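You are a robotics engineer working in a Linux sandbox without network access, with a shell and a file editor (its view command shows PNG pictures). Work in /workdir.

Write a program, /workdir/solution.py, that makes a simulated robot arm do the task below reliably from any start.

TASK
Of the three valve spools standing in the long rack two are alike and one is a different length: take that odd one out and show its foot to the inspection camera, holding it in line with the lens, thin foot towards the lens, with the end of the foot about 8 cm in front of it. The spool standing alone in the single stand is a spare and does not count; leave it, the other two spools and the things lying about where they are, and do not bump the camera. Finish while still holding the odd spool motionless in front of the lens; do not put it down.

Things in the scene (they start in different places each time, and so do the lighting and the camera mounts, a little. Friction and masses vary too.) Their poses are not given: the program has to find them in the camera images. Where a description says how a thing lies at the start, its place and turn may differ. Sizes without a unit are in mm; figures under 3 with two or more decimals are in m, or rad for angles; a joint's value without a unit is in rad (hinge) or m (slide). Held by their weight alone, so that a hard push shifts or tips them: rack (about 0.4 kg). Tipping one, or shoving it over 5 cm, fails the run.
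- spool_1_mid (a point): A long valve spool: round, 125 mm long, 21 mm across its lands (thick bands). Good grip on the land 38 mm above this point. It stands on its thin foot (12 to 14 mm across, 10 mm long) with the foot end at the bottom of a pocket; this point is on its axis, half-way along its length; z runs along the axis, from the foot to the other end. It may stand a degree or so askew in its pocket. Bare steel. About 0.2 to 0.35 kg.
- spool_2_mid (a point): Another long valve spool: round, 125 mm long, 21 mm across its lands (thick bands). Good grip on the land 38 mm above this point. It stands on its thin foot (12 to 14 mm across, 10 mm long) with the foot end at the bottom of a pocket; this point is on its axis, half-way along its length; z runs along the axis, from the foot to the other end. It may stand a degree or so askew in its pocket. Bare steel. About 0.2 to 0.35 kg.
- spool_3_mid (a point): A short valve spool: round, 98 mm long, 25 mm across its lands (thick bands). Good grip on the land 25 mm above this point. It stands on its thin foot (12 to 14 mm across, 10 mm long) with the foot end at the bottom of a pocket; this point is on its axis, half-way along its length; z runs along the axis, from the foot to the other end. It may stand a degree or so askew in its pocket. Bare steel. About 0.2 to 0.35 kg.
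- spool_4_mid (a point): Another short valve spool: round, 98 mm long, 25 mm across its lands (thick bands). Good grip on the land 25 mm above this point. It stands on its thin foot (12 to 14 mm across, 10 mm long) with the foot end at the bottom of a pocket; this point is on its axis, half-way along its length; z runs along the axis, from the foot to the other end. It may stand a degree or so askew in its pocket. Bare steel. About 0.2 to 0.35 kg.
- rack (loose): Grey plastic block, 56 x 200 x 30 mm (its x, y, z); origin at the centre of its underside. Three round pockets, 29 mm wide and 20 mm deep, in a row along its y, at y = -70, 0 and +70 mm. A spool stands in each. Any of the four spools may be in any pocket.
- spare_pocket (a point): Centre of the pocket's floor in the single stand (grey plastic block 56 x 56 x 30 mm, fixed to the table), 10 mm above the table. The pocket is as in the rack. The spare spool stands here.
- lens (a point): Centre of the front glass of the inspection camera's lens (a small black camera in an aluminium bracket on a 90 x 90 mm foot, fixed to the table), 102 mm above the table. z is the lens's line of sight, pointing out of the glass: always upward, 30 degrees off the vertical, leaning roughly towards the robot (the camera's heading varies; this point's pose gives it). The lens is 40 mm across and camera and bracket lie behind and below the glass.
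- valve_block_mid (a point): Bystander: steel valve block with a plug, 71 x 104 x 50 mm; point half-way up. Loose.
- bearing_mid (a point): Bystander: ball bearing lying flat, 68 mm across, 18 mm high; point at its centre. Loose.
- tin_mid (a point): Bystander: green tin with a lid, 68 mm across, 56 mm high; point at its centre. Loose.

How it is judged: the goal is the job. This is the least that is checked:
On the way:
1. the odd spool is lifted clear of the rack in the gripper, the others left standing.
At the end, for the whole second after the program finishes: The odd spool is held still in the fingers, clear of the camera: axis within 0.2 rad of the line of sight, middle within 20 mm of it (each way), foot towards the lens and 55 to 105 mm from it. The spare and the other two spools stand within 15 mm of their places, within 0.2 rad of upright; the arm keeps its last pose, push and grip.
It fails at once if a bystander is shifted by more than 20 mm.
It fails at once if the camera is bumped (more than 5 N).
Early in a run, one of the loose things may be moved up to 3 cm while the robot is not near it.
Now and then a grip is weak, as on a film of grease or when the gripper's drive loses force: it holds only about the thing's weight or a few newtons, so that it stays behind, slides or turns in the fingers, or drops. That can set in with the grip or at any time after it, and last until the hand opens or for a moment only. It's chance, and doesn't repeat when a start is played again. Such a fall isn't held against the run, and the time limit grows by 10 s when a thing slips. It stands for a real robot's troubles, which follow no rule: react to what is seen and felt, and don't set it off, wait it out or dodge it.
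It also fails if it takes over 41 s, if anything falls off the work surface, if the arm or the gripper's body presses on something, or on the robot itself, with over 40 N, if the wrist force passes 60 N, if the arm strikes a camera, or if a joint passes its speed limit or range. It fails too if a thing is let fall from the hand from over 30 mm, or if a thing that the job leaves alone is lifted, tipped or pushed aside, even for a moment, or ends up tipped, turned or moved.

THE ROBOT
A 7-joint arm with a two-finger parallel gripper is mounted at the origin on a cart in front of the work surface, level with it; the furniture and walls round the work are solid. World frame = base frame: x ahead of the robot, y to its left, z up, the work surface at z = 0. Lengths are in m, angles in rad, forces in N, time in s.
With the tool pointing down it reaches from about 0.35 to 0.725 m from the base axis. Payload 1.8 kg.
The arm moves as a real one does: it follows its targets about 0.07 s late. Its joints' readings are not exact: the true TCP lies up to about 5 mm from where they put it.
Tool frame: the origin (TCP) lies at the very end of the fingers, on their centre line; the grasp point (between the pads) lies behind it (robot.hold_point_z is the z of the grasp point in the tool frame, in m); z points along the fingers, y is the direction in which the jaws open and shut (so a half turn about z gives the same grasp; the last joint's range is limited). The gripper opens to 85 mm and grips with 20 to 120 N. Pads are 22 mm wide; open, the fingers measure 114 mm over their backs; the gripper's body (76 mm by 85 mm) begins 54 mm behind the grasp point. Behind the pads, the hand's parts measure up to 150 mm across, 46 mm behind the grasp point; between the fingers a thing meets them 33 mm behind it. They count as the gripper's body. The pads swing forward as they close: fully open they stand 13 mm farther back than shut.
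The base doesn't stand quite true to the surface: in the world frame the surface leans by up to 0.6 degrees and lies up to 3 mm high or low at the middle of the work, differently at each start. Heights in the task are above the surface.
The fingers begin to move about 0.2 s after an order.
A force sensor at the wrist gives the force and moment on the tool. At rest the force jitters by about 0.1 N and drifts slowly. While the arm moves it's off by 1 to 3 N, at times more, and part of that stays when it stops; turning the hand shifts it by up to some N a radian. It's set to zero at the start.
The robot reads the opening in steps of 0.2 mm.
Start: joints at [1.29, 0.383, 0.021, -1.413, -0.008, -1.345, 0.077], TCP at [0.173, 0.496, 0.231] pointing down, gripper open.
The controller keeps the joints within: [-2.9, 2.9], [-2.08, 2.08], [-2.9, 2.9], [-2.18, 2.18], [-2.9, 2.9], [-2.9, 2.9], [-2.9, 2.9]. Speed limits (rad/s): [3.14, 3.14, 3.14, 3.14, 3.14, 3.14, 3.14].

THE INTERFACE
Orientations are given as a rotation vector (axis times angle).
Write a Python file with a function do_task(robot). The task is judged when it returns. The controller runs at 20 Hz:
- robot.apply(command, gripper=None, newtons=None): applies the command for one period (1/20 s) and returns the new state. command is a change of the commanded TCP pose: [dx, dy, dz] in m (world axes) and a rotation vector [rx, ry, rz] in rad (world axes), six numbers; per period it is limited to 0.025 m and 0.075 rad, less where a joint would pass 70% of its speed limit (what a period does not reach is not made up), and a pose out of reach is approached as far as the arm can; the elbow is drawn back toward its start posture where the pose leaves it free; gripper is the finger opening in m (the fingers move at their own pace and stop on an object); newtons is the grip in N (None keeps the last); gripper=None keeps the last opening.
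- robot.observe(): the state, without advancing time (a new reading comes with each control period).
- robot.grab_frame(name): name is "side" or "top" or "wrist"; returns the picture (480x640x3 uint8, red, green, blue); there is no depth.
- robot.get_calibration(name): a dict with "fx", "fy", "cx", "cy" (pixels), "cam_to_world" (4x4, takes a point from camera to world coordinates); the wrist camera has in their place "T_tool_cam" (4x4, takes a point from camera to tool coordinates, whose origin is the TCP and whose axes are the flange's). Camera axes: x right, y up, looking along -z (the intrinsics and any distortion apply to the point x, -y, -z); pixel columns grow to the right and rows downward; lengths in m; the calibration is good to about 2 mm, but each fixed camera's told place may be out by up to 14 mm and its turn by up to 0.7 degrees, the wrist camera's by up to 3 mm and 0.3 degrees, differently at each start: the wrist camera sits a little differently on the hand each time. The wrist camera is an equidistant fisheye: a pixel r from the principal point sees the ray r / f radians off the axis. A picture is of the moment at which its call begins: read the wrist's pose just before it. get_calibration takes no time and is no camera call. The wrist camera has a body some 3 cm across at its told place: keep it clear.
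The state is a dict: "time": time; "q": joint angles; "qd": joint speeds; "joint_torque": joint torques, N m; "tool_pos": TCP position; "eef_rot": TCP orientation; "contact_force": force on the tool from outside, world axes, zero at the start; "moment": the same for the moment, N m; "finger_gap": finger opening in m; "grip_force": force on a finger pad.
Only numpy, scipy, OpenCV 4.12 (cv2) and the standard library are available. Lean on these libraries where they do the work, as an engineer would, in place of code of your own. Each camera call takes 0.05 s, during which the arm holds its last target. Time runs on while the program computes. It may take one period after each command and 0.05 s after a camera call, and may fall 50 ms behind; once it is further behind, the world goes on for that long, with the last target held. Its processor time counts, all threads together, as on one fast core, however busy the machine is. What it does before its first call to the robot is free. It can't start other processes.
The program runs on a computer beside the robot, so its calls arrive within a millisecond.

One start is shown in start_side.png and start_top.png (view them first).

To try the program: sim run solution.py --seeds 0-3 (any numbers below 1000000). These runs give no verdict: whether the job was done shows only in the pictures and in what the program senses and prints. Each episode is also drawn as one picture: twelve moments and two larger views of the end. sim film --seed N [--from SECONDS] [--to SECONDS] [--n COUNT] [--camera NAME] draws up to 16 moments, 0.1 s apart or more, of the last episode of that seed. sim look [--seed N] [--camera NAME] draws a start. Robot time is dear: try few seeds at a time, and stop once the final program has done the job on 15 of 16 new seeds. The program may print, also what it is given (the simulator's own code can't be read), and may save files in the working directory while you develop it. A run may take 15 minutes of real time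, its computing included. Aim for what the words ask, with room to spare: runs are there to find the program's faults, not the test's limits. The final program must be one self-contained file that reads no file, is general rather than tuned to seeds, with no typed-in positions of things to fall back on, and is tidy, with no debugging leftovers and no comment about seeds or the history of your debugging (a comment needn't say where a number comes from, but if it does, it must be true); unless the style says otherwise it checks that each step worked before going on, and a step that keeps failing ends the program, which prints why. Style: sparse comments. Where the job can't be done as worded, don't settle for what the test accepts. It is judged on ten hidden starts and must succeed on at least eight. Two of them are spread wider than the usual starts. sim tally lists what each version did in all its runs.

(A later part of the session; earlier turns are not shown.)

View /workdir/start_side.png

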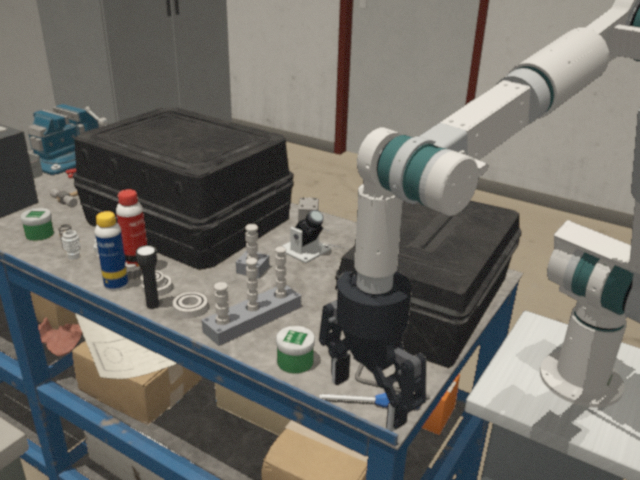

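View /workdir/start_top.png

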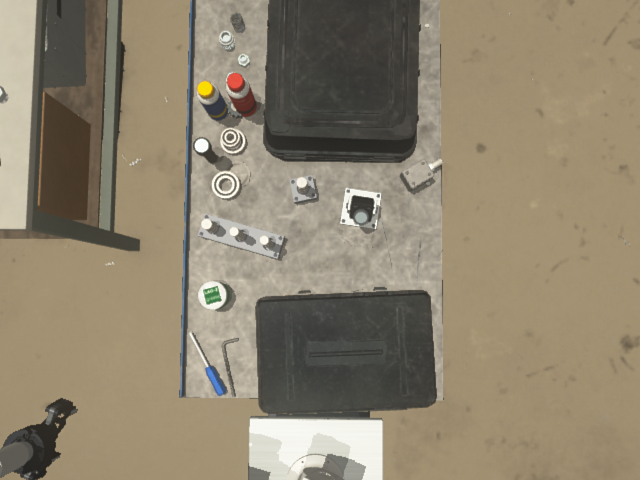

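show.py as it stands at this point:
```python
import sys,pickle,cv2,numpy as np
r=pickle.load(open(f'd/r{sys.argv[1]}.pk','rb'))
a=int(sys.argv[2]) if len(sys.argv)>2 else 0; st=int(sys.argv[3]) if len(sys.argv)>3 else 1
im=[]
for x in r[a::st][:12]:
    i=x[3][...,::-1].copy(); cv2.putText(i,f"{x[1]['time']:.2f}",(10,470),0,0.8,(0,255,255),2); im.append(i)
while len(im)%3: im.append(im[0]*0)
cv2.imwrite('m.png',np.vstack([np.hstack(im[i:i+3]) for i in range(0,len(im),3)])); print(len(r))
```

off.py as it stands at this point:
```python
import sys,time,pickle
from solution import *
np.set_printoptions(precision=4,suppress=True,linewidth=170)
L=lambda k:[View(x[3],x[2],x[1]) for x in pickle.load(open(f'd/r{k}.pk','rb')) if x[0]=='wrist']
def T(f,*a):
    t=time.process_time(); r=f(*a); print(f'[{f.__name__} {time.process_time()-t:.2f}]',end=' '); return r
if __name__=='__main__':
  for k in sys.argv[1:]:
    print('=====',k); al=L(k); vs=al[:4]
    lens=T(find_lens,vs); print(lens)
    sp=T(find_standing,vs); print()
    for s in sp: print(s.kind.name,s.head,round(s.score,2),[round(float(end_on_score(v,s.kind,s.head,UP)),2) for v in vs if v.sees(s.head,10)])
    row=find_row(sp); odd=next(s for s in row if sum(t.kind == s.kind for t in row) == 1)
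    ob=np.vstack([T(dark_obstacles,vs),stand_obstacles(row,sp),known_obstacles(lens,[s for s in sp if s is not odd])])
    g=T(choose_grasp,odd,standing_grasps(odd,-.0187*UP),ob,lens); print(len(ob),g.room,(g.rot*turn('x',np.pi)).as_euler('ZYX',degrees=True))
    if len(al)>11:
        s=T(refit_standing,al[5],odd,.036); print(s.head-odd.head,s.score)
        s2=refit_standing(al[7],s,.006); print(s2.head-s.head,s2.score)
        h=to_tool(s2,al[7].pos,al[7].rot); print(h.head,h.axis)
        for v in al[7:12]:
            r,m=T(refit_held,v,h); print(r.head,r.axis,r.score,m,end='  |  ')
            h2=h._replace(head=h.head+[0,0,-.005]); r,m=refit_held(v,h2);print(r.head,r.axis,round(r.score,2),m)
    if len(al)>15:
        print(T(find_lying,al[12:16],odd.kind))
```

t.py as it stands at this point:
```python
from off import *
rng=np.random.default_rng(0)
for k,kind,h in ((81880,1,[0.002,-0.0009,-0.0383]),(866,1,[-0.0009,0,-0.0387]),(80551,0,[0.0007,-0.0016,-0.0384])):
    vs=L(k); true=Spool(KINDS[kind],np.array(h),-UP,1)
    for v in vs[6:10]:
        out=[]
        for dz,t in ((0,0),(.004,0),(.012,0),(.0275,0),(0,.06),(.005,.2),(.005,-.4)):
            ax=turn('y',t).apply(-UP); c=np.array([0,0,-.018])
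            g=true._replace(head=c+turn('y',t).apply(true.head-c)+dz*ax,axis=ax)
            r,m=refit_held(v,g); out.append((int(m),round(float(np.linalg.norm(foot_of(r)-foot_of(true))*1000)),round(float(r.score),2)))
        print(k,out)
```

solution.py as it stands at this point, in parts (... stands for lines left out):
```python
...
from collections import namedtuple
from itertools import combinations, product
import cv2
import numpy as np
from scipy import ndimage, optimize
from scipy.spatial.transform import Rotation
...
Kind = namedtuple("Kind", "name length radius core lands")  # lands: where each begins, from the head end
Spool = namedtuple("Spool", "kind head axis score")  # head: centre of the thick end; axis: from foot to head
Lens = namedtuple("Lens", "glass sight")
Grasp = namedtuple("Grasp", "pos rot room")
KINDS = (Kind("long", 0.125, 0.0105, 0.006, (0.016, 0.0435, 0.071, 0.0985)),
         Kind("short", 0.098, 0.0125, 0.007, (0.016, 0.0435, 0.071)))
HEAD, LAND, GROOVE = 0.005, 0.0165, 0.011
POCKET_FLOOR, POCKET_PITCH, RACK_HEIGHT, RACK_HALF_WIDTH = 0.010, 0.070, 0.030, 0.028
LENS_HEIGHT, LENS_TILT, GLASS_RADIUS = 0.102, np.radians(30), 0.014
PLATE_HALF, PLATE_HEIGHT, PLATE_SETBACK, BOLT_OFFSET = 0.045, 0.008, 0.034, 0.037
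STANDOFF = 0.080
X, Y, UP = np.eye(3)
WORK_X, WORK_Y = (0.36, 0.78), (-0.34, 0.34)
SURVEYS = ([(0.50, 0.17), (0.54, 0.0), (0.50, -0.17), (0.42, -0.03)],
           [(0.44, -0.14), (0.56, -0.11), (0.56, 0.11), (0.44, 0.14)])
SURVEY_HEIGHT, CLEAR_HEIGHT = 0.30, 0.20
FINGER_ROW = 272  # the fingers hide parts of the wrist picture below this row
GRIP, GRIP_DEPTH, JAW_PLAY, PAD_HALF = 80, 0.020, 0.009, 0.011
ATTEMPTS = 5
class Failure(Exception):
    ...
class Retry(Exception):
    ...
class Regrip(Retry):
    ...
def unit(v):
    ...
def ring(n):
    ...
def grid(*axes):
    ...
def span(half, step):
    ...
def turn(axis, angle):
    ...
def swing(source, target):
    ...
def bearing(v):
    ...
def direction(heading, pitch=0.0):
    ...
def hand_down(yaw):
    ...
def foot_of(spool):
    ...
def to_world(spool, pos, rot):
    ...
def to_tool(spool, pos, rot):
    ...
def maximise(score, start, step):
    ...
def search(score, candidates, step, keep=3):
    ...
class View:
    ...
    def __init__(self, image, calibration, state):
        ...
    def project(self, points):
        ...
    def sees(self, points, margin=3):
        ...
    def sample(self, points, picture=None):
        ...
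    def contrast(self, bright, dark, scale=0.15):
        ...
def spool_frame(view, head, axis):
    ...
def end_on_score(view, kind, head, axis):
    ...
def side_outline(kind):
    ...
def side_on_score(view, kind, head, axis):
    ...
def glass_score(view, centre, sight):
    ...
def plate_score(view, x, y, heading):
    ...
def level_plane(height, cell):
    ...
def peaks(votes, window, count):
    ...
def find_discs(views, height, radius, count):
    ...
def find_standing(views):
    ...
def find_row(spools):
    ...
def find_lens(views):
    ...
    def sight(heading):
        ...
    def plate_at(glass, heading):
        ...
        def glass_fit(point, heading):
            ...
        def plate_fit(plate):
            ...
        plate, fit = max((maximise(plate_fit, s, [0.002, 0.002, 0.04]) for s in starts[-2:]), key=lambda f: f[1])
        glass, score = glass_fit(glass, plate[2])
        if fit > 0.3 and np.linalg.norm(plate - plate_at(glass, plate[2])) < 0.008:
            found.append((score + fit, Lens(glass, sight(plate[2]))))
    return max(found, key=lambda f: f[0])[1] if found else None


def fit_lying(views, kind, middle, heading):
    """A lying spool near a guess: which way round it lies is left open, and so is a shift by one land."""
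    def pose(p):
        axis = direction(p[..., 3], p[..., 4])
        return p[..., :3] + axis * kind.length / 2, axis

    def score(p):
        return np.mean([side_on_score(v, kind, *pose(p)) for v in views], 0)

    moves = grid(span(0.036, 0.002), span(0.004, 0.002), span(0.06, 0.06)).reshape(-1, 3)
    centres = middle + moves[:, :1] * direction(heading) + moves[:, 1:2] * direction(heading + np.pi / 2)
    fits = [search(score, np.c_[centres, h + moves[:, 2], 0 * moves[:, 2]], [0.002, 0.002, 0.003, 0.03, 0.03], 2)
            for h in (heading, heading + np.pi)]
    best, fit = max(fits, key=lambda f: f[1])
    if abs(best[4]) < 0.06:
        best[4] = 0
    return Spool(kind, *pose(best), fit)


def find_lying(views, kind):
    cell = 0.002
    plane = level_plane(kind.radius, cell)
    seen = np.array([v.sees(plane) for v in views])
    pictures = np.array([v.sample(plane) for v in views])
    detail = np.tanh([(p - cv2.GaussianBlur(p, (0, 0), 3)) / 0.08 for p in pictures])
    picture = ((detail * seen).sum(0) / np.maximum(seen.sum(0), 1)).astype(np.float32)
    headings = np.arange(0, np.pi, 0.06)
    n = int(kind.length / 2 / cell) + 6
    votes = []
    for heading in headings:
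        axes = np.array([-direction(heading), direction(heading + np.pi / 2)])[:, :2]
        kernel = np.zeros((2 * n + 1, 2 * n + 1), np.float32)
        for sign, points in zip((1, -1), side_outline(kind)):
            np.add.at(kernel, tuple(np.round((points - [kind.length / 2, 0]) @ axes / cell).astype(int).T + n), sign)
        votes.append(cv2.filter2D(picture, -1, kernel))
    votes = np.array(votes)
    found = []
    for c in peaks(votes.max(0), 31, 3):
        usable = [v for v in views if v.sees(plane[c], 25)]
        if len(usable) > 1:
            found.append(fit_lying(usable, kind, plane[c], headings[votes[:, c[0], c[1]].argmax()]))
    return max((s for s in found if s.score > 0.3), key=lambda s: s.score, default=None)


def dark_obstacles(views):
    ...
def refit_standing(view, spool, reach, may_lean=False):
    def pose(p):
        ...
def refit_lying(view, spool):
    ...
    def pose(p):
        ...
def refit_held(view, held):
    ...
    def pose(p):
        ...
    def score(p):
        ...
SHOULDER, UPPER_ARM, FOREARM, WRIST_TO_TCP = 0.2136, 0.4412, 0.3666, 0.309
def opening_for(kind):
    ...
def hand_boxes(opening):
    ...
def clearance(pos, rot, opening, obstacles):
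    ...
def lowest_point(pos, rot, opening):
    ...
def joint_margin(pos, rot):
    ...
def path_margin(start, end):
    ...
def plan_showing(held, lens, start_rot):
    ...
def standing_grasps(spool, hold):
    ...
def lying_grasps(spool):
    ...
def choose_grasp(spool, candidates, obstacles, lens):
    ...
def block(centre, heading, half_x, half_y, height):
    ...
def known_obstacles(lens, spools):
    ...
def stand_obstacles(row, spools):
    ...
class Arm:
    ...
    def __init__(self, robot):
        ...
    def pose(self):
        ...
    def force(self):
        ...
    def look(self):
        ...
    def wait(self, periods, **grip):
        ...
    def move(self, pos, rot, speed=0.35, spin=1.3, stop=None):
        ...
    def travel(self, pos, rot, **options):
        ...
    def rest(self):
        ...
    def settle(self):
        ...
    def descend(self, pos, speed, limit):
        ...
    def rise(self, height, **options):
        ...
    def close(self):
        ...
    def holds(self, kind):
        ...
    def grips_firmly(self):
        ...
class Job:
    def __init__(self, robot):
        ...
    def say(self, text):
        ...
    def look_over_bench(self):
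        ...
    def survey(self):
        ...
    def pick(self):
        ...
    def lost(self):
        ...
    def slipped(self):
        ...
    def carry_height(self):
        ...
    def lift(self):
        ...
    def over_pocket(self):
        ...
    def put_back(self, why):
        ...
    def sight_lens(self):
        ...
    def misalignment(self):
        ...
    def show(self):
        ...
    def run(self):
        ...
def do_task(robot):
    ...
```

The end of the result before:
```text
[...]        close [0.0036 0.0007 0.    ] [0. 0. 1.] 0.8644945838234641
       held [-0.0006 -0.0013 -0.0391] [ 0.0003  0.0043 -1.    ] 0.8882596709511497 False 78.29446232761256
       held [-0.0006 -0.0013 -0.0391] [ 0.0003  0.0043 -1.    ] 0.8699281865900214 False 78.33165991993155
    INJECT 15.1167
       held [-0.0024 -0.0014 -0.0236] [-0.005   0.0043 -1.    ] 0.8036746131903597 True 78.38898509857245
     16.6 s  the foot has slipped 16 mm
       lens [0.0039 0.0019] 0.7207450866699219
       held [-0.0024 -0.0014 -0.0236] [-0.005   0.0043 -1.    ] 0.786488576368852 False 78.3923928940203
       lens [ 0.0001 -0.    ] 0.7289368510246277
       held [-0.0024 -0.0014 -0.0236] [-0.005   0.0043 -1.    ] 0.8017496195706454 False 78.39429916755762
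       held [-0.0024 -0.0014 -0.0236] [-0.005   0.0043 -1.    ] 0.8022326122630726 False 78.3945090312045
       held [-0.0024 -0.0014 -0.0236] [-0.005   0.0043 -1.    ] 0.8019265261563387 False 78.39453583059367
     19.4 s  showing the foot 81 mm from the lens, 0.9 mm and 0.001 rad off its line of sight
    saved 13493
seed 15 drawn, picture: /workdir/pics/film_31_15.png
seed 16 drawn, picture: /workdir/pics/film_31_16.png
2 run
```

```bash
cd /workdir; python3 - <<'E'
import pickle,cv2,numpy as np
rows=[]
for k,ids in ((620,(8,9,10)),(73829,(8,9,10)),(61333,(10,12,14)),(95877,(13,15,16))):
    r=pickle.load(open(f'd/r{k}.pk','rb')); print(k,[round(x[1]['time'],1) for x in r])
    rows.append(np.hstack([r[i][3][...,::-1] for i in ids]))
cv2.imwrite('m2.png',np.vstack(rows))
E
python3 show.py 48191 7; python3 - <<'E'
import pickle,numpy as np
np.set_printoptions(precision=1,suppress=True,linewidth=150)
l=pickle.load(open('/workdir/d/l48191.pk','rb'))
for u,s in l:
  if 20.2<s['time']<22: print(round(s['time'],2),u[:3]*1000,s['tool_pos']*1000,s['contact_force'],round(s['finger_gap']*1000,1),round(s['grip_force']))
l=pickle.load(open('/workdir/d/l95877.pk','rb'))
for u,s in l[::10]:
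  if 20<s['time']: print(round(s['time'],2),s['tool_pos']*1000,s['q'],s['contact_force'])
E
```

View /workdir/m2.png

View /workdir/pics/film_28_10.png

```text
620 [2.1, 3.2, 4.2, 5.2, 8.9, 11.1, 11.9, 13.3, 14.6, 16.3, 17.2, 18.3, 19.2]
73829 [2.1, 3.2, 4.2, 5.2, 9.1, 11.6, 12.4, 13.8, 14.9, 17.4, 18.3, 19.4, 20.3]
61333 [2.1, 3.2, 4.2, 5.2, 9.5, 12.0, 12.8, 14.2, 16.0, 17.2, 17.4]
19
20.22 [0. 0. 0.] [531.3 108.4  70.4] [-0.2  0.2 -0.1] 42.9 0
20.27 [0. 0. 0.] [531.3 108.5  70.4] [-0.2  0.3  0.2] 42.9 0
20.32 [0. 0. 0.] [531.3 108.5  70.4] [-0.3  0.1  0. ] 42.9 0
20.37 [0. 0. 0.] [531.3 108.5  70.4] [-0.1  0.4 -0.1] 42.9 0
20.42 [0. 0. 0.] [531.3 108.5  70.4] [-0.3  0.3 -0.2] 42.9 0
20.47 [0. 0. 0.] [531.3 108.5  70.4] [-0.2  0.3 -0.1] 37.0 0
20.52 [0. 0. 0.] [531.3 108.5  70.4] [-0.2  0.3 -0.1] 29.7 0
20.57 [0. 0. 0.] [531.5 108.7  70.7] [-0.3  1.1  3.1] 22.7 53
20.62 [0. 0. 0.] [531.5 108.5  70.7] [0.4 0.6 4.8] 22.1 78
20.67 [0. 0. 0.] [531.5 108.5  70.7] [0.1 0.6 4. ] 22.1 78
20.72 [0. 0. 0.] [531.5 108.5  70.7] [-0.3  0.6  3.6] 22.1 78
20.77 [0. 0. 0.] [531.6 108.6  70.7] [0.3 0.5 2.4] 22.1 77
20.98 [0.  0.  0.3] [531.4 108.7  70.6] [0.4 0.5 1.5] 22.7 43
21.02 [0.  0.  0.9] [531.4 108.7  70.6] [0.2 0.5 1.4] 22.7 43
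21.07 [0.  0.  1.3] [531.3 108.7  70.6] [1.  0.8 1.1] 22.7 43
21.12 [0.  0.  1.6] [530.1 108.5  70.6] [0.3 0.5 0.7] 22.7 42
21.18 [0.  0.  1.8] [529.4 109.   70.7] [ 1.5  1.1 -2. ] 22.7 42
21.23 [0.  0.  1.8] [528.1 109.8  71.5] [ 0.7  1.7 -3.1] 22.7 40
21.27 [0.  0.  1.6] [527.8 109.9  73.4] [ 0.4  0.7 -3.2] 22.7 38
21.32 [0.  0.  1.3] [527.9 110.4  75.7] [ 0.3  0.2 -2.8] 22.7 35
21.38 [0.  0.  0.9] [528.  110.9  77.7] [-0.4  0.3 -2.3] 22.7 34
21.43 [0.  0.  0.3] [528.6 110.7  79.4] [-0.2  0.4 -2.4] 22.7 32
21.48 [0. 0. 0.] [529.4 109.8  80.6] [-0.3  0.  -2.4] 22.6 36
21.52 [0. 0. 0.] [529.7 109.5  81. ] [ 0.1  0.1 -2.8] 22.4 42
21.57 [0. 0. 0.] [529.9 108.9  81.1] [-0.1  0.6 -3.4] 22.4 42
21.76 [ 0.   0.  -0.1] [531.3 106.3  82. ] [ 0.5  0.3 -2.8] 22.4 42
21.81 [ 0.   0.  -0.4] [531.3 106.6  82.1] [ 0.6  0.7 -2.5] 22.4 42
21.86 [ 0.   0.  -0.6] [531.1 106.9  81.9] [-0.1  0.4 -3.2] 22.4 42
21.91 [ 0.   0.  -0.7] [531.6 106.7  82.1] [-0.1  0.2 -2.7] 22.3 42
21.96 [ 0.   0.  -0.8] [532.3 106.5  82.1] [-0.1 -0.1 -3. ] 22.3 42
20.91 [ 439.8 -139.4  300.1] [-0.2  0.2 -0.  -1.4  0.  -1.5 -0.2] [ 0.2  0.4 -0.3]
21.41 [ 439.6 -141.2  300.3] [-0.2  0.2 -0.  -1.4  0.  -1.5 -0.2] [ 0.   0.6 -0.2]
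21.91 [ 446.7 -119.   294.8] [-0.1  0.2 -0.  -1.5 -0.1 -1.4  0. ] [ 0.2 -0.7  0.2]
22.41 [468.1 -45.9 280.2] [ 0.2  0.2  0.  -1.6 -0.3 -1.3  0.9] [0.5 0.3 0.5]
22.91 [494.1  48.7 255.7] [ 0.4  0.4 -0.  -1.4 -0.4 -1.6  1.7] [ 0.8 -0.2 -0.4]
23.41 [519.3 128.5 237.1] [ 0.6  0.8 -0.1 -1.  -0.4 -1.9  2.3] [ 0.3 -0.4 -0.2]
23.91 [533.  170.6 228.1] [ 0.6  1.  -0.1 -0.6 -0.4 -2.2  2.5] [ 1.1 -0.4 -0.3]
24.41 [534.8 169.9 190.4] [ 0.6  1.  -0.1 -0.7 -0.3 -2.1  2.6] [ 0.7 -1.3  0.7]
24.91 [534.6 169.7  96.5] [ 0.6  1.1 -0.1 -0.8 -0.3 -1.9  2.6] [ 0.6 -0.5  0.1]
25.41 [533.8 170.7  70.2] [ 0.6  1.1 -0.  -0.8 -0.3 -1.9  2.7] [ 0.6 -0.6 -0.2]
25.96 [538.9 166.5  70.1] [ 0.6  1.1 -0.  -0.8 -0.3 -1.9  2.7] [ 0.7 -0.8 -0.1]
26.46 [540.6 167.5  47.2] [ 0.6  1.1 -0.  -0.8 -0.3 -1.9  2.7] [ 0.3 -0.9 -0.2]
26.96 [540.1 166.7  26. ] [ 0.6  1.2 -0.  -0.8 -0.3 -1.8  2.7] [ 0.4 -0.9  0.1]
27.46 [539.8 166.6  20. ] [ 0.6  1.2 -0.  -0.8 -0.3 -1.8  2.7] [ 0.5 -0.5  0. ]
27.96 [539.9 166.5  17.9] [ 0.6  1.2 -0.  -0.8 -0.3 -1.8  2.7] [ 0.6 -0.6 -0.1]
28.46 [540.  166.3  17.8] [ 0.6  1.2 -0.  -0.8 -0.3 -1.8  2.7] [ 0.7 -0.1  0.6]
29.09 [538.2 167.1  23.7] [ 0.6  1.2 -0.  -0.8 -0.3 -1.8  2.7] [ 0.4 -0.9 -2.6]
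29.71 [539.4 166.4  39.9] [ 0.6  1.1 -0.  -0.8 -0.3 -1.9  2.7] [ 0.5 -1.  -3.2]
30.21 [539.7 167.  133.3] [ 0.6  1.1 -0.  -0.8 -0.4 -2.   2.6] [ 1.  -0.7 -3.1]
30.71 [539.5 166.3 251.6] [ 0.5  1.  -0.  -0.5 -0.4 -2.3  2.5] [ 0.6 -0.2 -2.6]
31.21 [539.2 165.9 304.7] [ 0.5  1.1 -0.  -0.3 -0.5 -2.4  2.4] [ 0.7 -0.6 -2.3]
31.83 [541.2 162.7 297.4] [ 0.5  1.  -0.  -0.4 -0.5 -2.3  2.3] [ 0.8 -0.3 -2.2]
32.33 [539.9 156.  298.3] [ 0.6  0.8 -0.  -0.7 -0.5 -2.1  2.1] [ 1.2 -0.7 -2.7]
32.83 [538.1 146.6 298.7] [ 0.5  0.6  0.  -1.  -0.5 -1.8  1.7] [ 1.1 -0.3 -3. ]
33.33 [537.5 133.  299.7] [ 0.4  0.5  0.1 -1.2 -0.4 -1.6  1.2] [ 0.1  1.1 -2.5]
33.83 [537.5 119.2 300.6] [ 0.3  0.4  0.1 -1.2 -0.2 -1.5  0.6] [ 0.7 -0.  -2.7]
34.33 [533.9 107.8 300.2] [ 0.2  0.4  0.2 -1.2 -0.1 -1.5  0.2] [ 0.   0.6 -2.3]
34.83 [535.5 108.6 300.4] [ 0.1  0.4  0.2 -1.2 -0.1 -1.6  0.1] [ 0.2  0.2 -2.8]
35.33 [535.8 101.5 297.6] [ 0.1  0.4  0.2 -1.2  0.1 -1.6  0.2] [ 0.1  1.  -2. ]
35.83 [537.   76.9 292.2] [-0.1  0.5  0.1 -1.2  0.4 -1.6  0.4] [ 0.8  0.6 -2.6]
36.33 [531.8  49.9 281. ] [-0.3  0.5  0.1 -1.3  0.7 -1.6  0.5] [ 0.5  0.2 -2.1]
36.83 [531.   48.  279.9] [-0.4  0.5  0.1 -1.5  0.9 -1.5  0.6] [ 1.3  0.3 -1.9]
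37.44 [531.3  56.3 282. ] [-0.5  0.5  0.2 -1.5  0.9 -1.5  0.6] [ 0.9  0.3 -1.5]
37.94 [532.1  58.1 254.4] [-0.5  0.5  0.2 -1.5  0.9 -1.5  0.5] [ 0.9  0.3 -2.2]
38.49 [532.4  58.4 252.2] [-0.5  0.5  0.2 -1.5  0.9 -1.5  0.5] [ 0.5  0.5 -1.9]
39.1 [537.   64.  256.5] [-0.5  0.5  0.2 -1.5  0.9 -1.4  0.5] [ 0.5  0.5 -1.6]
39.77 [538.   62.5 256.9] [-0.5  0.5  0.3 -1.5  0.9 -1.4  0.5] [ 0.7  0.4 -1.9]
Traceback (most recent call last):
  File "<stdin>", line 5, in <module>
IndexError: list index out of range
```

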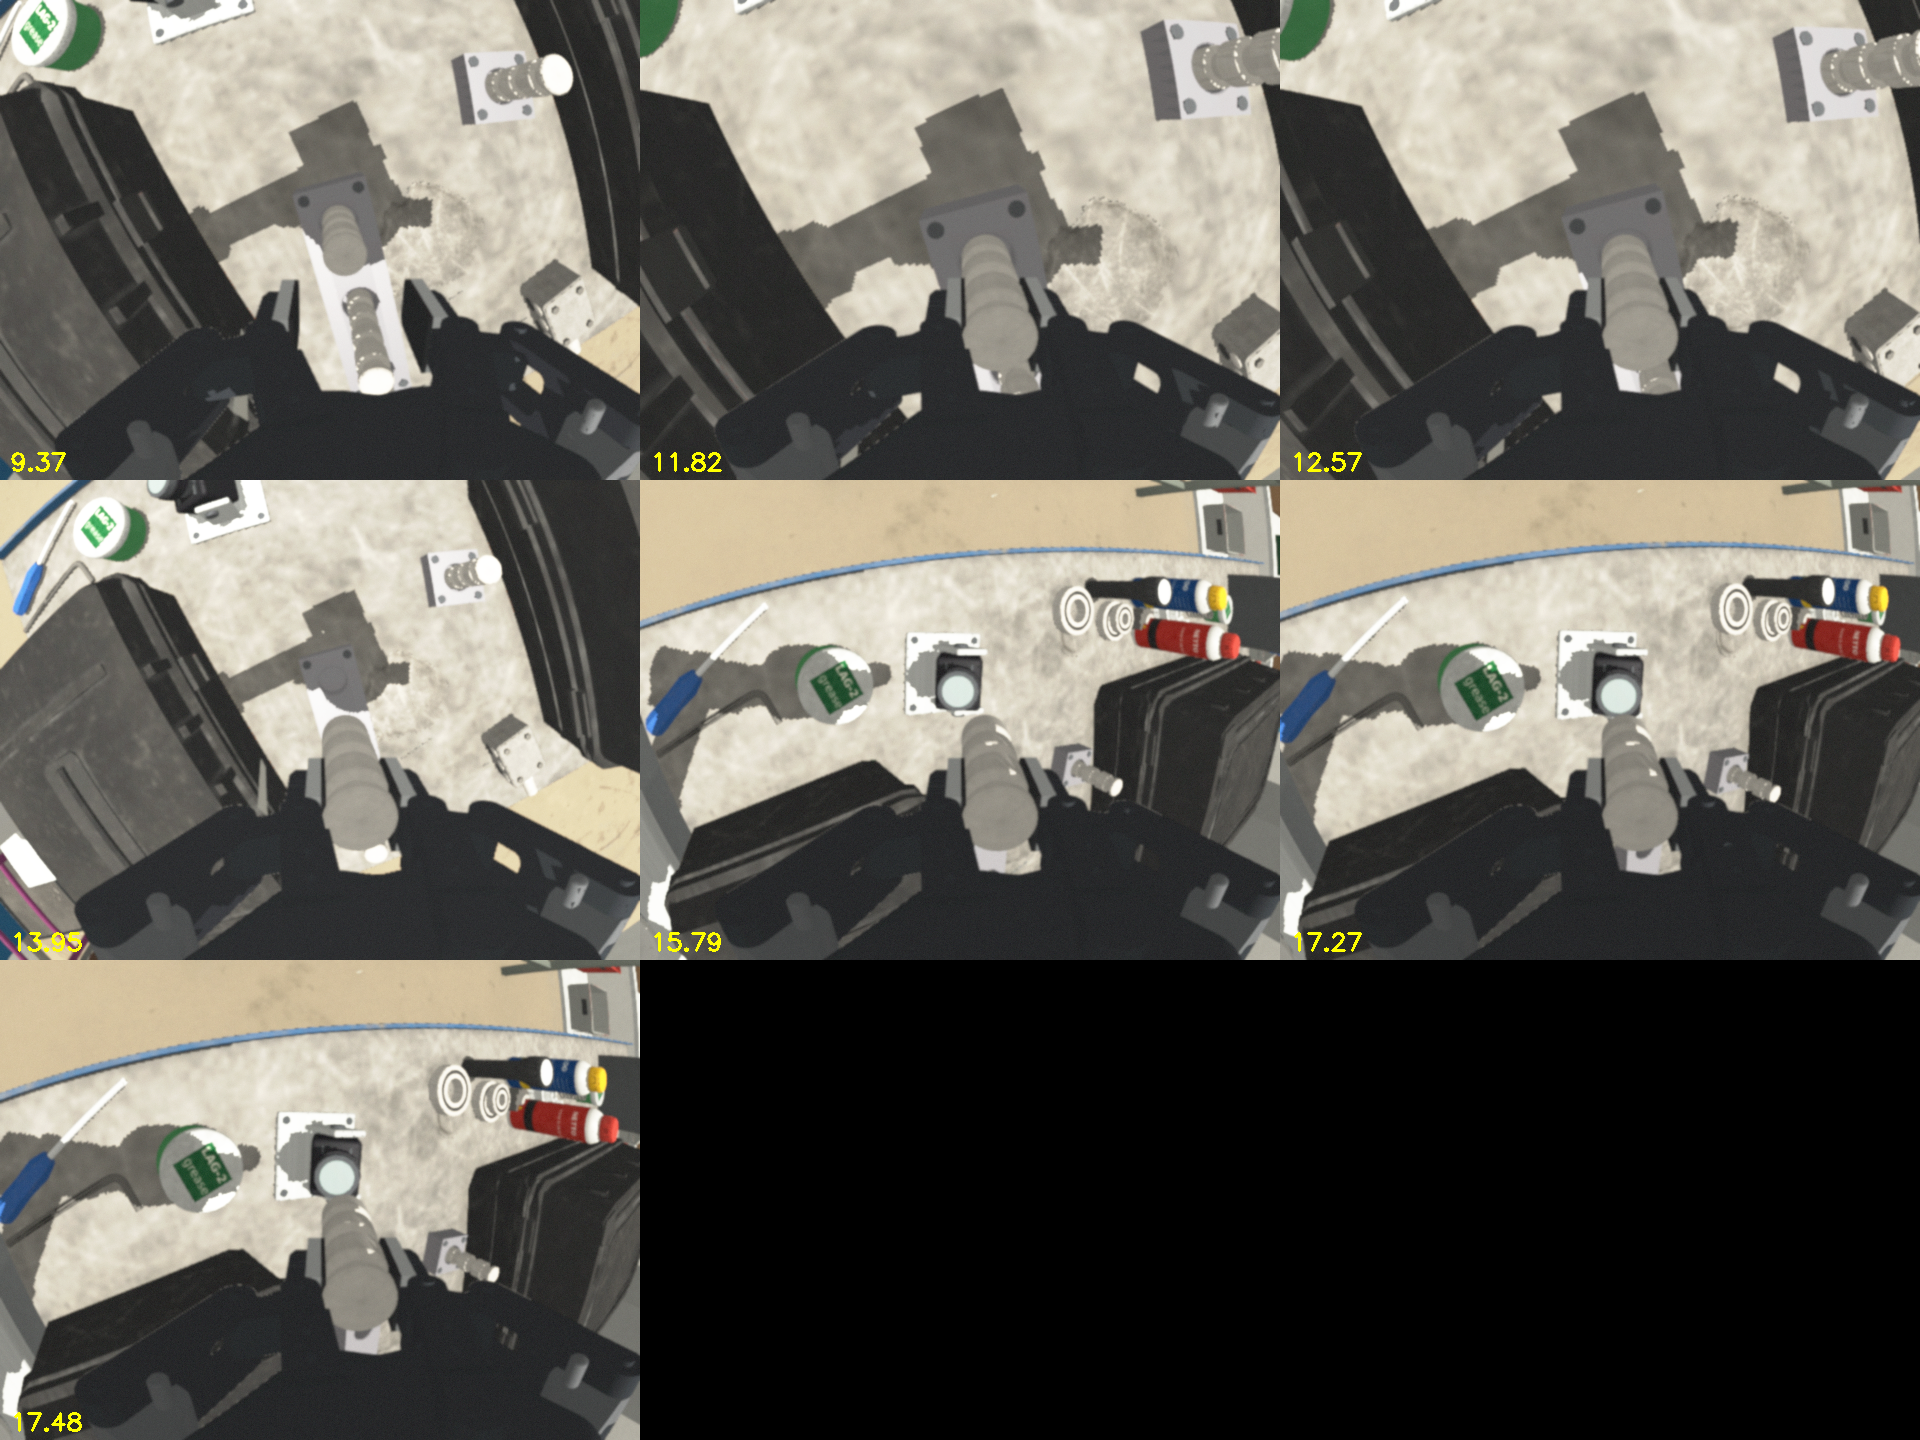

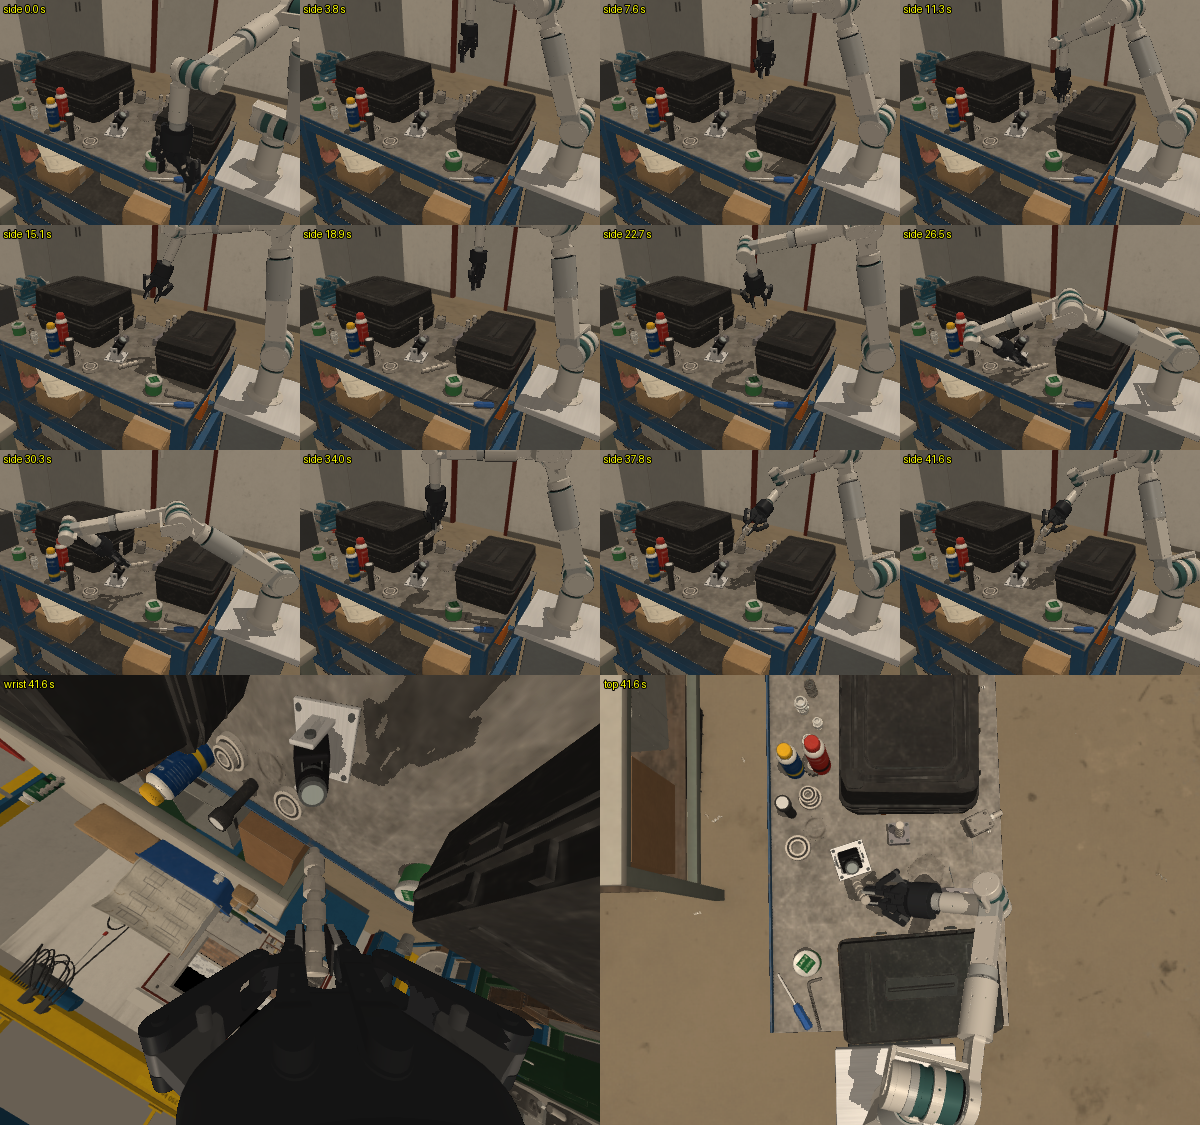

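```bash
cd /workdir; python3 - <<'E'
import pickle,cv2,numpy as np
rows=[]
for k,ids in ((620,(9,10,11)),(73829,(9,10,11)),(95877,(13,14,17))):
    r=pickle.load(open(f'd/r{k}.pk','rb'))
    rows.append(np.hstack([r[i][3][...,::-1] for i in ids]))
cv2.imwrite('m2.png',np.vstack(rows))
E
cat > t.py <<'E'
from off import *
for k in (620,73829,95877,39433):
    al=L(k); lens=find_lens(al[:4]); sp=find_standing(al[:4]); row=find_row(sp); odd=next(s for s in row if sum(t.kind == s.kind for t in row) == 1)
    vs=al[9:13] if k!=39433 else al[12:16]
    f=find_lying(vs,odd.kind); print(k,f.head,f.axis,f.score,'bench',[round(s.head[2]-s.kind.length-.01,4) for s in row],lens.glass)
    others=[s for s in find_standing(vs) if np.linalg.norm(s.head - lens.glass) > 0.04]
    print([s.head for s in others])
    obs=[dark_obstacles(vs),stand_obstacles(row,others),known_obstacles(lens,others)]
    for c,p,r in lying_grasps(f):
        rooms=[clearance(p,r,opening_for(odd.kind),o) for o in obs]
        if k in (620,73829): print(round(c,2),round(joint_margin(p,r),2),np.round(rooms,3),round(plan_showing(to_tool(f,p,r),lens,r)[0],2))
E
OPENBLAS_NUM_THREADS=1 python3 t.py
```

View /workdir/m2.png

```text
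620 [ 0.4733 -0.2788  0.02  ] [ 0.0884 -0.9961  0.    ] 0.74718177318573 bench [np.float64(-0.0043), np.float64(-0.0056), np.float64(-0.0067)] [ 0.5304 -0.2138  0.1006]
[array([ 0.6883, -0.0733,  0.1335]), array([0.5106, 0.1332, 0.1031]), array([0.5054, 0.2031, 0.1024]), array([0.5046, 0.1719, 0.134 ]), array([0.4012, 0.1955, 0.1061])]
0.92 0.52 [-0.013  0.03  -0.014] 0.56
1.22 0.52 [-0.013  0.03  -0.014] 4.1
0.67 0.36 [-0.007  0.03  -0.011] 0.33
0.97 0.67 [-0.007  0.03  -0.011] 4.75
0.41 0.24 [-0.005  0.03  -0.005] 0.31
0.71 0.84 [-0.005  0.03  -0.005] 4.3
0.62 0.18 [-0.002  0.03  -0.005] 0.29
0.92 0.7 [-0.002  0.03  -0.005] 1.37
0.64 0.48 [-0.014  0.03  -0.014] 0.67
0.94 0.48 [-0.014  0.03  -0.014] 4.32
0.4 0.38 [-0.013  0.03  -0.014] 0.46
0.7 0.61 [-0.013  0.03  -0.014] 5.15
0.13 0.25 [-0.01   0.03  -0.014] 0.31
0.43 0.76 [-0.01   0.03  -0.014] 4.88
0.34 0.18 [-0.011  0.03  -0.012] 0.29
0.64 0.75 [-0.011  0.03  -0.012] 2.52
0.7 0.43 [-0.016  0.03  -0.011] 7.99
1.0 0.43 [-0.016  0.03  -0.011] 4.77
0.46 0.41 [-0.014  0.03  -0.012] 0.68
0.76 0.56 [-0.014  0.03  -0.012] 6.03
0.19 0.26 [-0.013  0.03  -0.015] 0.69
0.49 0.69 [-0.013  0.03  -0.015] 7.4
0.4 0.18 [-0.014  0.03  -0.014] 0.7
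0.7 0.8 [-0.014  0.03  -0.014] 6.01
73829 [ 0.7858 -0.0292  0.0113] [ 0.9998 -0.0209  0.    ] 0.5034205913543701 bench [np.float64(0.0039), np.float64(0.0035), np.float64(0.005)] [0.5282 0.1616 0.1044]
[array([ 0.7251, -0.0196,  0.1125]), array([ 0.5689, -0.2288,  0.1385]), array([ 0.5789, -0.1593,  0.14  ]), array([0.4142, 0.2012, 0.1117]), array([0.4331, 0.1524, 0.1116])]
0.78 -0.37 [-0.029 -0.003 -0.012] 0.79
1.08 0.24 [-0.029 -0.003 -0.012] 0.88
0.54 -0.38 [-0.037 -0.001  0.006] 0.54
0.84 -0.35 [-0.037 -0.001  0.006] 0.82
0.27 -0.37 [-0.022 -0.003  0.014] 0.42
0.57 -0.35 [-0.022 -0.003  0.014] 0.66
0.48 -0.37 [-0.015 -0.004  0.012] 0.4
0.78 -0.35 [-0.015 -0.004  0.012] 0.47
0.56 -0.37 [-0.002 -0.008 -0.036] 0.93
0.86 0.44 [-0.013 -0.008 -0.036] 0.88
0.32 -0.37 [-0.036 -0.008 -0.017] 0.67
0.62 -0.35 [-0.036 -0.008 -0.017] 0.9
0.05 -0.37 [-0.036 -0.008 -0.001] 0.66
0.35 -0.35 [-0.036 -0.008 -0.001] 0.77
0.26 -0.37 [-0.032 -0.008 -0.   ] 0.76
0.56 -0.35 [-0.032 -0.008 -0.   ] 0.71
95877 [0.5506 0.1986 0.0174] [0.5187 0.8549 0.    ] 0.9004485011100769 bench [np.float64(0.0007), np.float64(0.0), np.float64(-0.0005)] [0.6125 0.1018 0.1026]
[array([ 0.7126, -0.0189,  0.1351]), array([ 0.5357, -0.1802,  0.1086]), array([ 0.5325, -0.2494,  0.1088]), array([0.4046, 0.2033, 0.1097])]
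39433 [ 0.686  -0.032   0.0158] [0.9627 0.2707 0.    ] 0.8406635522842407 bench [np.float64(0.0019), np.float64(0.0001), np.float64(0.0007)] [0.5668 0.0841 0.1027]
[array([ 0.6069, -0.2419,  0.1101]), array([ 0.6033, -0.1028,  0.1091])]
```

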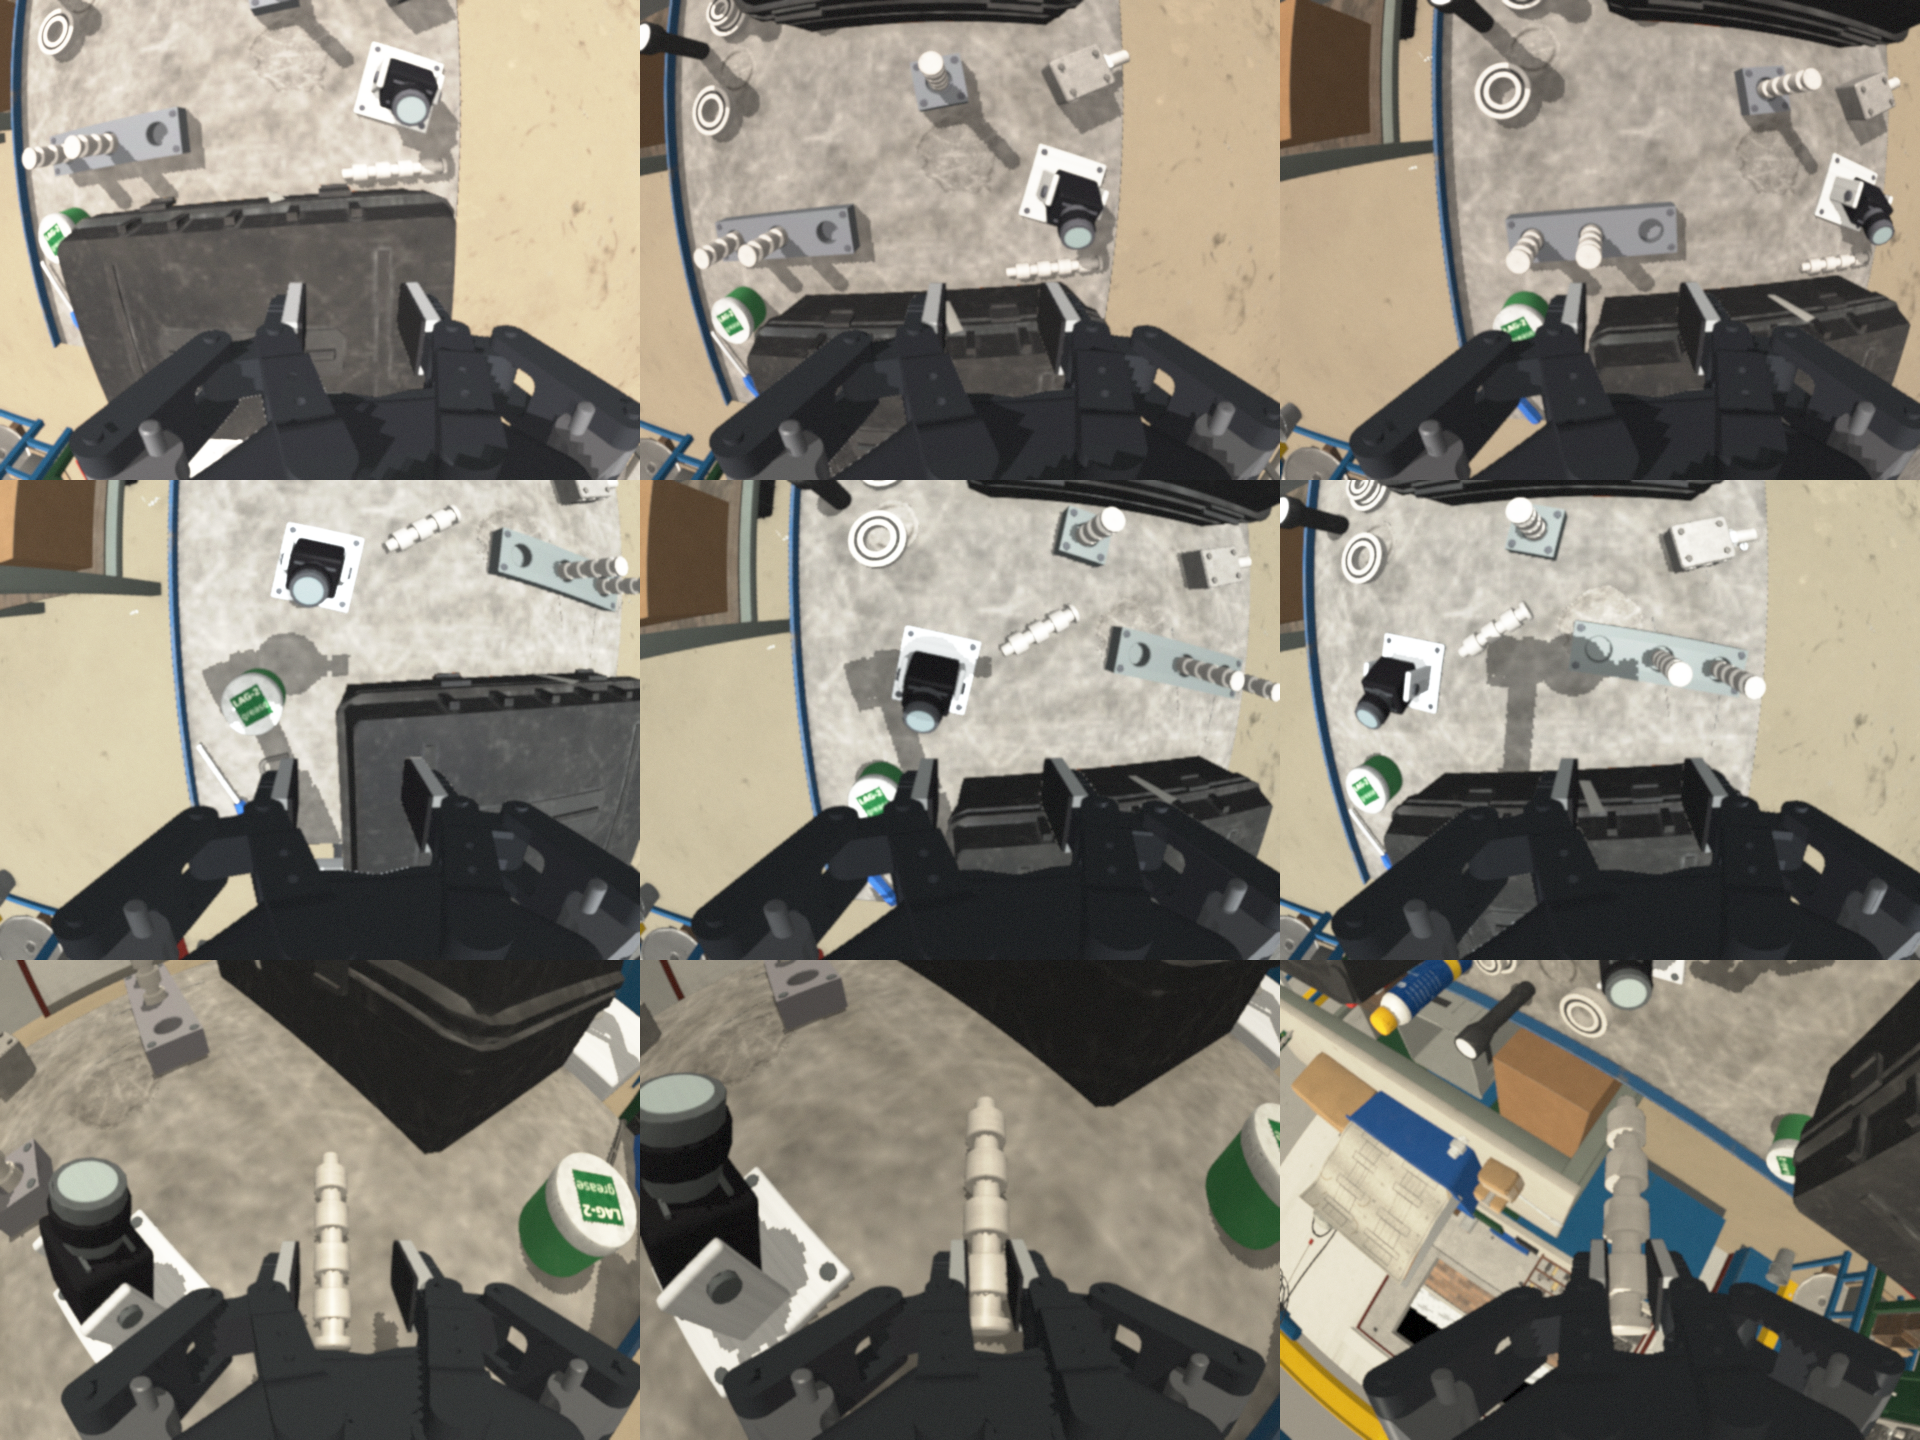

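```bash
cd /workdir; python3 - <<'E'
s=open('solution.py').read()
def rep(a,b):
    global s
    assert s.count(a)==1,a
    s=s.replace(a,b)
a=s.index("def fit_lying"); b=s.index("def find_lying")
s=s[:a]+'''def fit_lying(views, kind, middle, heading):
    """A spool lying flat near a guess: which way round it lies is left open, and so is a shift by one land."""
    def pose(p):
        axis = direction(p[..., 2])
        return middle + p[..., :2] @ [along, side] + axis * kind.length / 2, axis

    def score(p):
        return np.mean([side_on_score(v, kind, *pose(p)) for v in views], 0)

    along, side = direction(heading), direction(heading + np.pi / 2)
    fits = [search(score, grid(span(0.036, 0.002), span(0.004, 0.002), h + span(0.06, 0.06)), [0.002, 0.002, 0.03], 1)
            for h in (heading, heading + np.pi)]
    best, fit = max(fits, key=lambda f: f[1])
    return Spool(kind, *pose(best), fit)


'''+s[b:]
rep('''def find_lying(views, kind):
    cell = 0.002
    plane = level_plane(kind.radius, cell)''','''def find_lying(views, kind, bench_height):
    cell = 0.002
    plane = level_plane(bench_height + kind.radius, cell)''')
rep("(detail * seen).sum(0) / np.maximum(seen.sum(0), 1)","(detail * seen).sum(0) / np.maximum(seen.sum(0), 2.5)")
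rep("peaks(votes.max(0), 31, 3)","peaks(votes.max(0), 25, 8)")
rep('''    return max((s for s in found if s.score > 0.3)''','''    print([(s.head.round(3).tolist(), round(float(s.score), 2)) for s in found])  #DBG
    return max((s for s in found if s.score > 0.4)''')
open('solution.py','w').write(s)
E
cat > t.py <<'E'
from off import *
for k in (620,73829,95877,39433,52602,15362):
    al=L(k); sp=find_standing(al[:4]); row=find_row(sp); odd=next(s for s in row if sum(t.kind == s.kind for t in row) == 1)
    print([round(float(s.score),2) for s in sp],[round(float(s.score),2) for s in row])
    vs=al[9:13] if k in (620,73829,95877) else al[12:16] if k==39433 else al[:4]
    f=T(find_lying,vs,odd.kind,np.mean([foot_of(s)[2]-.01 for s in row])); print(k,f and f[1:])
E
OPENBLAS_NUM_THREADS=1 python3 t.py
```

```text
[0.86, 0.81, 0.77, 0.76, 0.51] [0.81, 0.77, 0.76]
[([0.471, -0.284, 0.005], 0.53), ([0.761, 0.26, 0.005], 0.35), ([0.701, 0.335, 0.005], 0.37), ([0.471, -0.283, 0.005], 0.53), ([0.454, 0.199, 0.005], 0.29), ([0.691, 0.264, 0.005], 0.36), ([0.783, -0.106, 0.005], 0.41), ([0.694, 0.234, 0.005], 0.33)]
[find_lying 0.49] 620 (array([ 0.4715, -0.2837,  0.005 ]), array([ 0.08  , -0.9968,  0.    ]), np.float64(0.5267163515090942))
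[0.73, 0.72, 0.71, 0.51, 0.42] [0.72, 0.71, 0.73]
[([0.584, 0.079, 0.017], 0.6), ([0.757, 0.26, 0.017], 0.45), ([0.785, -0.031, 0.017], 0.47), ([0.782, -0.188, 0.017], 0.26), ([0.705, 0.334, 0.017], 0.32), ([0.783, -0.145, 0.017], 0.38)]
[find_lying 0.46] 73829 (array([0.5837, 0.0787, 0.0166]), array([-0.5071,  0.8619,  0.    ]), np.float64(0.5974327325820923))
[0.69, 0.68, 0.66, 0.57] [0.68, 0.66, 0.69]
[([0.55, 0.2, 0.011], 0.72), ([0.682, 0.362, 0.011], 0.35), ([0.783, -0.034, 0.011], 0.37), ([0.761, 0.264, 0.011], 0.34), ([0.782, -0.002, 0.011], 0.34), ([0.603, 0.166, 0.011], 0.3)]
[find_lying 0.43] 95877 (array([0.55  , 0.2003, 0.0106]), array([0.5238, 0.8519, 0.    ]), np.float64(0.7217357158660889))
[0.79, 0.75, 0.75, 0.6, 0.37] [0.79, 0.75, 0.75]
[([0.687, -0.032, 0.011], 0.71), ([0.687, -0.032, 0.011], 0.7), ([0.701, 0.335, 0.011], 0.39), ([0.654, 0.231, 0.011], 0.23), ([0.714, -0.027, 0.011], 0.5), ([0.709, 0.361, 0.011], 0.38), ([0.761, -0.046, 0.011], 0.26)]
[find_lying 0.49] 39433 (array([ 0.6871, -0.0324,  0.0114]), array([0.9612, 0.276 , 0.    ]), np.float64(0.7055907845497131))
[0.76, 0.74, 0.67, 0.66, 0.47, 0.36] [0.74, 0.67, 0.66]
[([0.686, 0.243, 0.009], 0.36), ([0.707, 0.315, 0.009], 0.3), ([0.598, 0.339, 0.009], 0.25), ([0.43, -0.134, 0.009], 0.3), ([0.499, 0.34, 0.009], 0.22), ([0.639, 0.137, 0.009], 0.3), ([0.689, 0.14, 0.009], 0.26)]
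[find_lying 0.53] 52602 None
[0.8, 0.8, 0.77, 0.75, 0.61] [0.77, 0.75, 0.8]
[([0.766, 0.305, 0.016], 0.44), ([0.659, 0.211, 0.016], 0.29), ([0.702, 0.192, 0.016], 0.24), ([0.57, 0.34, 0.016], 0.31), ([0.439, 0.34, 0.016], 0.26), ([0.701, 0.204, 0.016], 0.26)]
[find_lying 0.53] 15362 (array([0.7655, 0.3046, 0.0156]), array([0.263 , 0.9648, 0.    ]), np.float64(0.43704158067703247))
```

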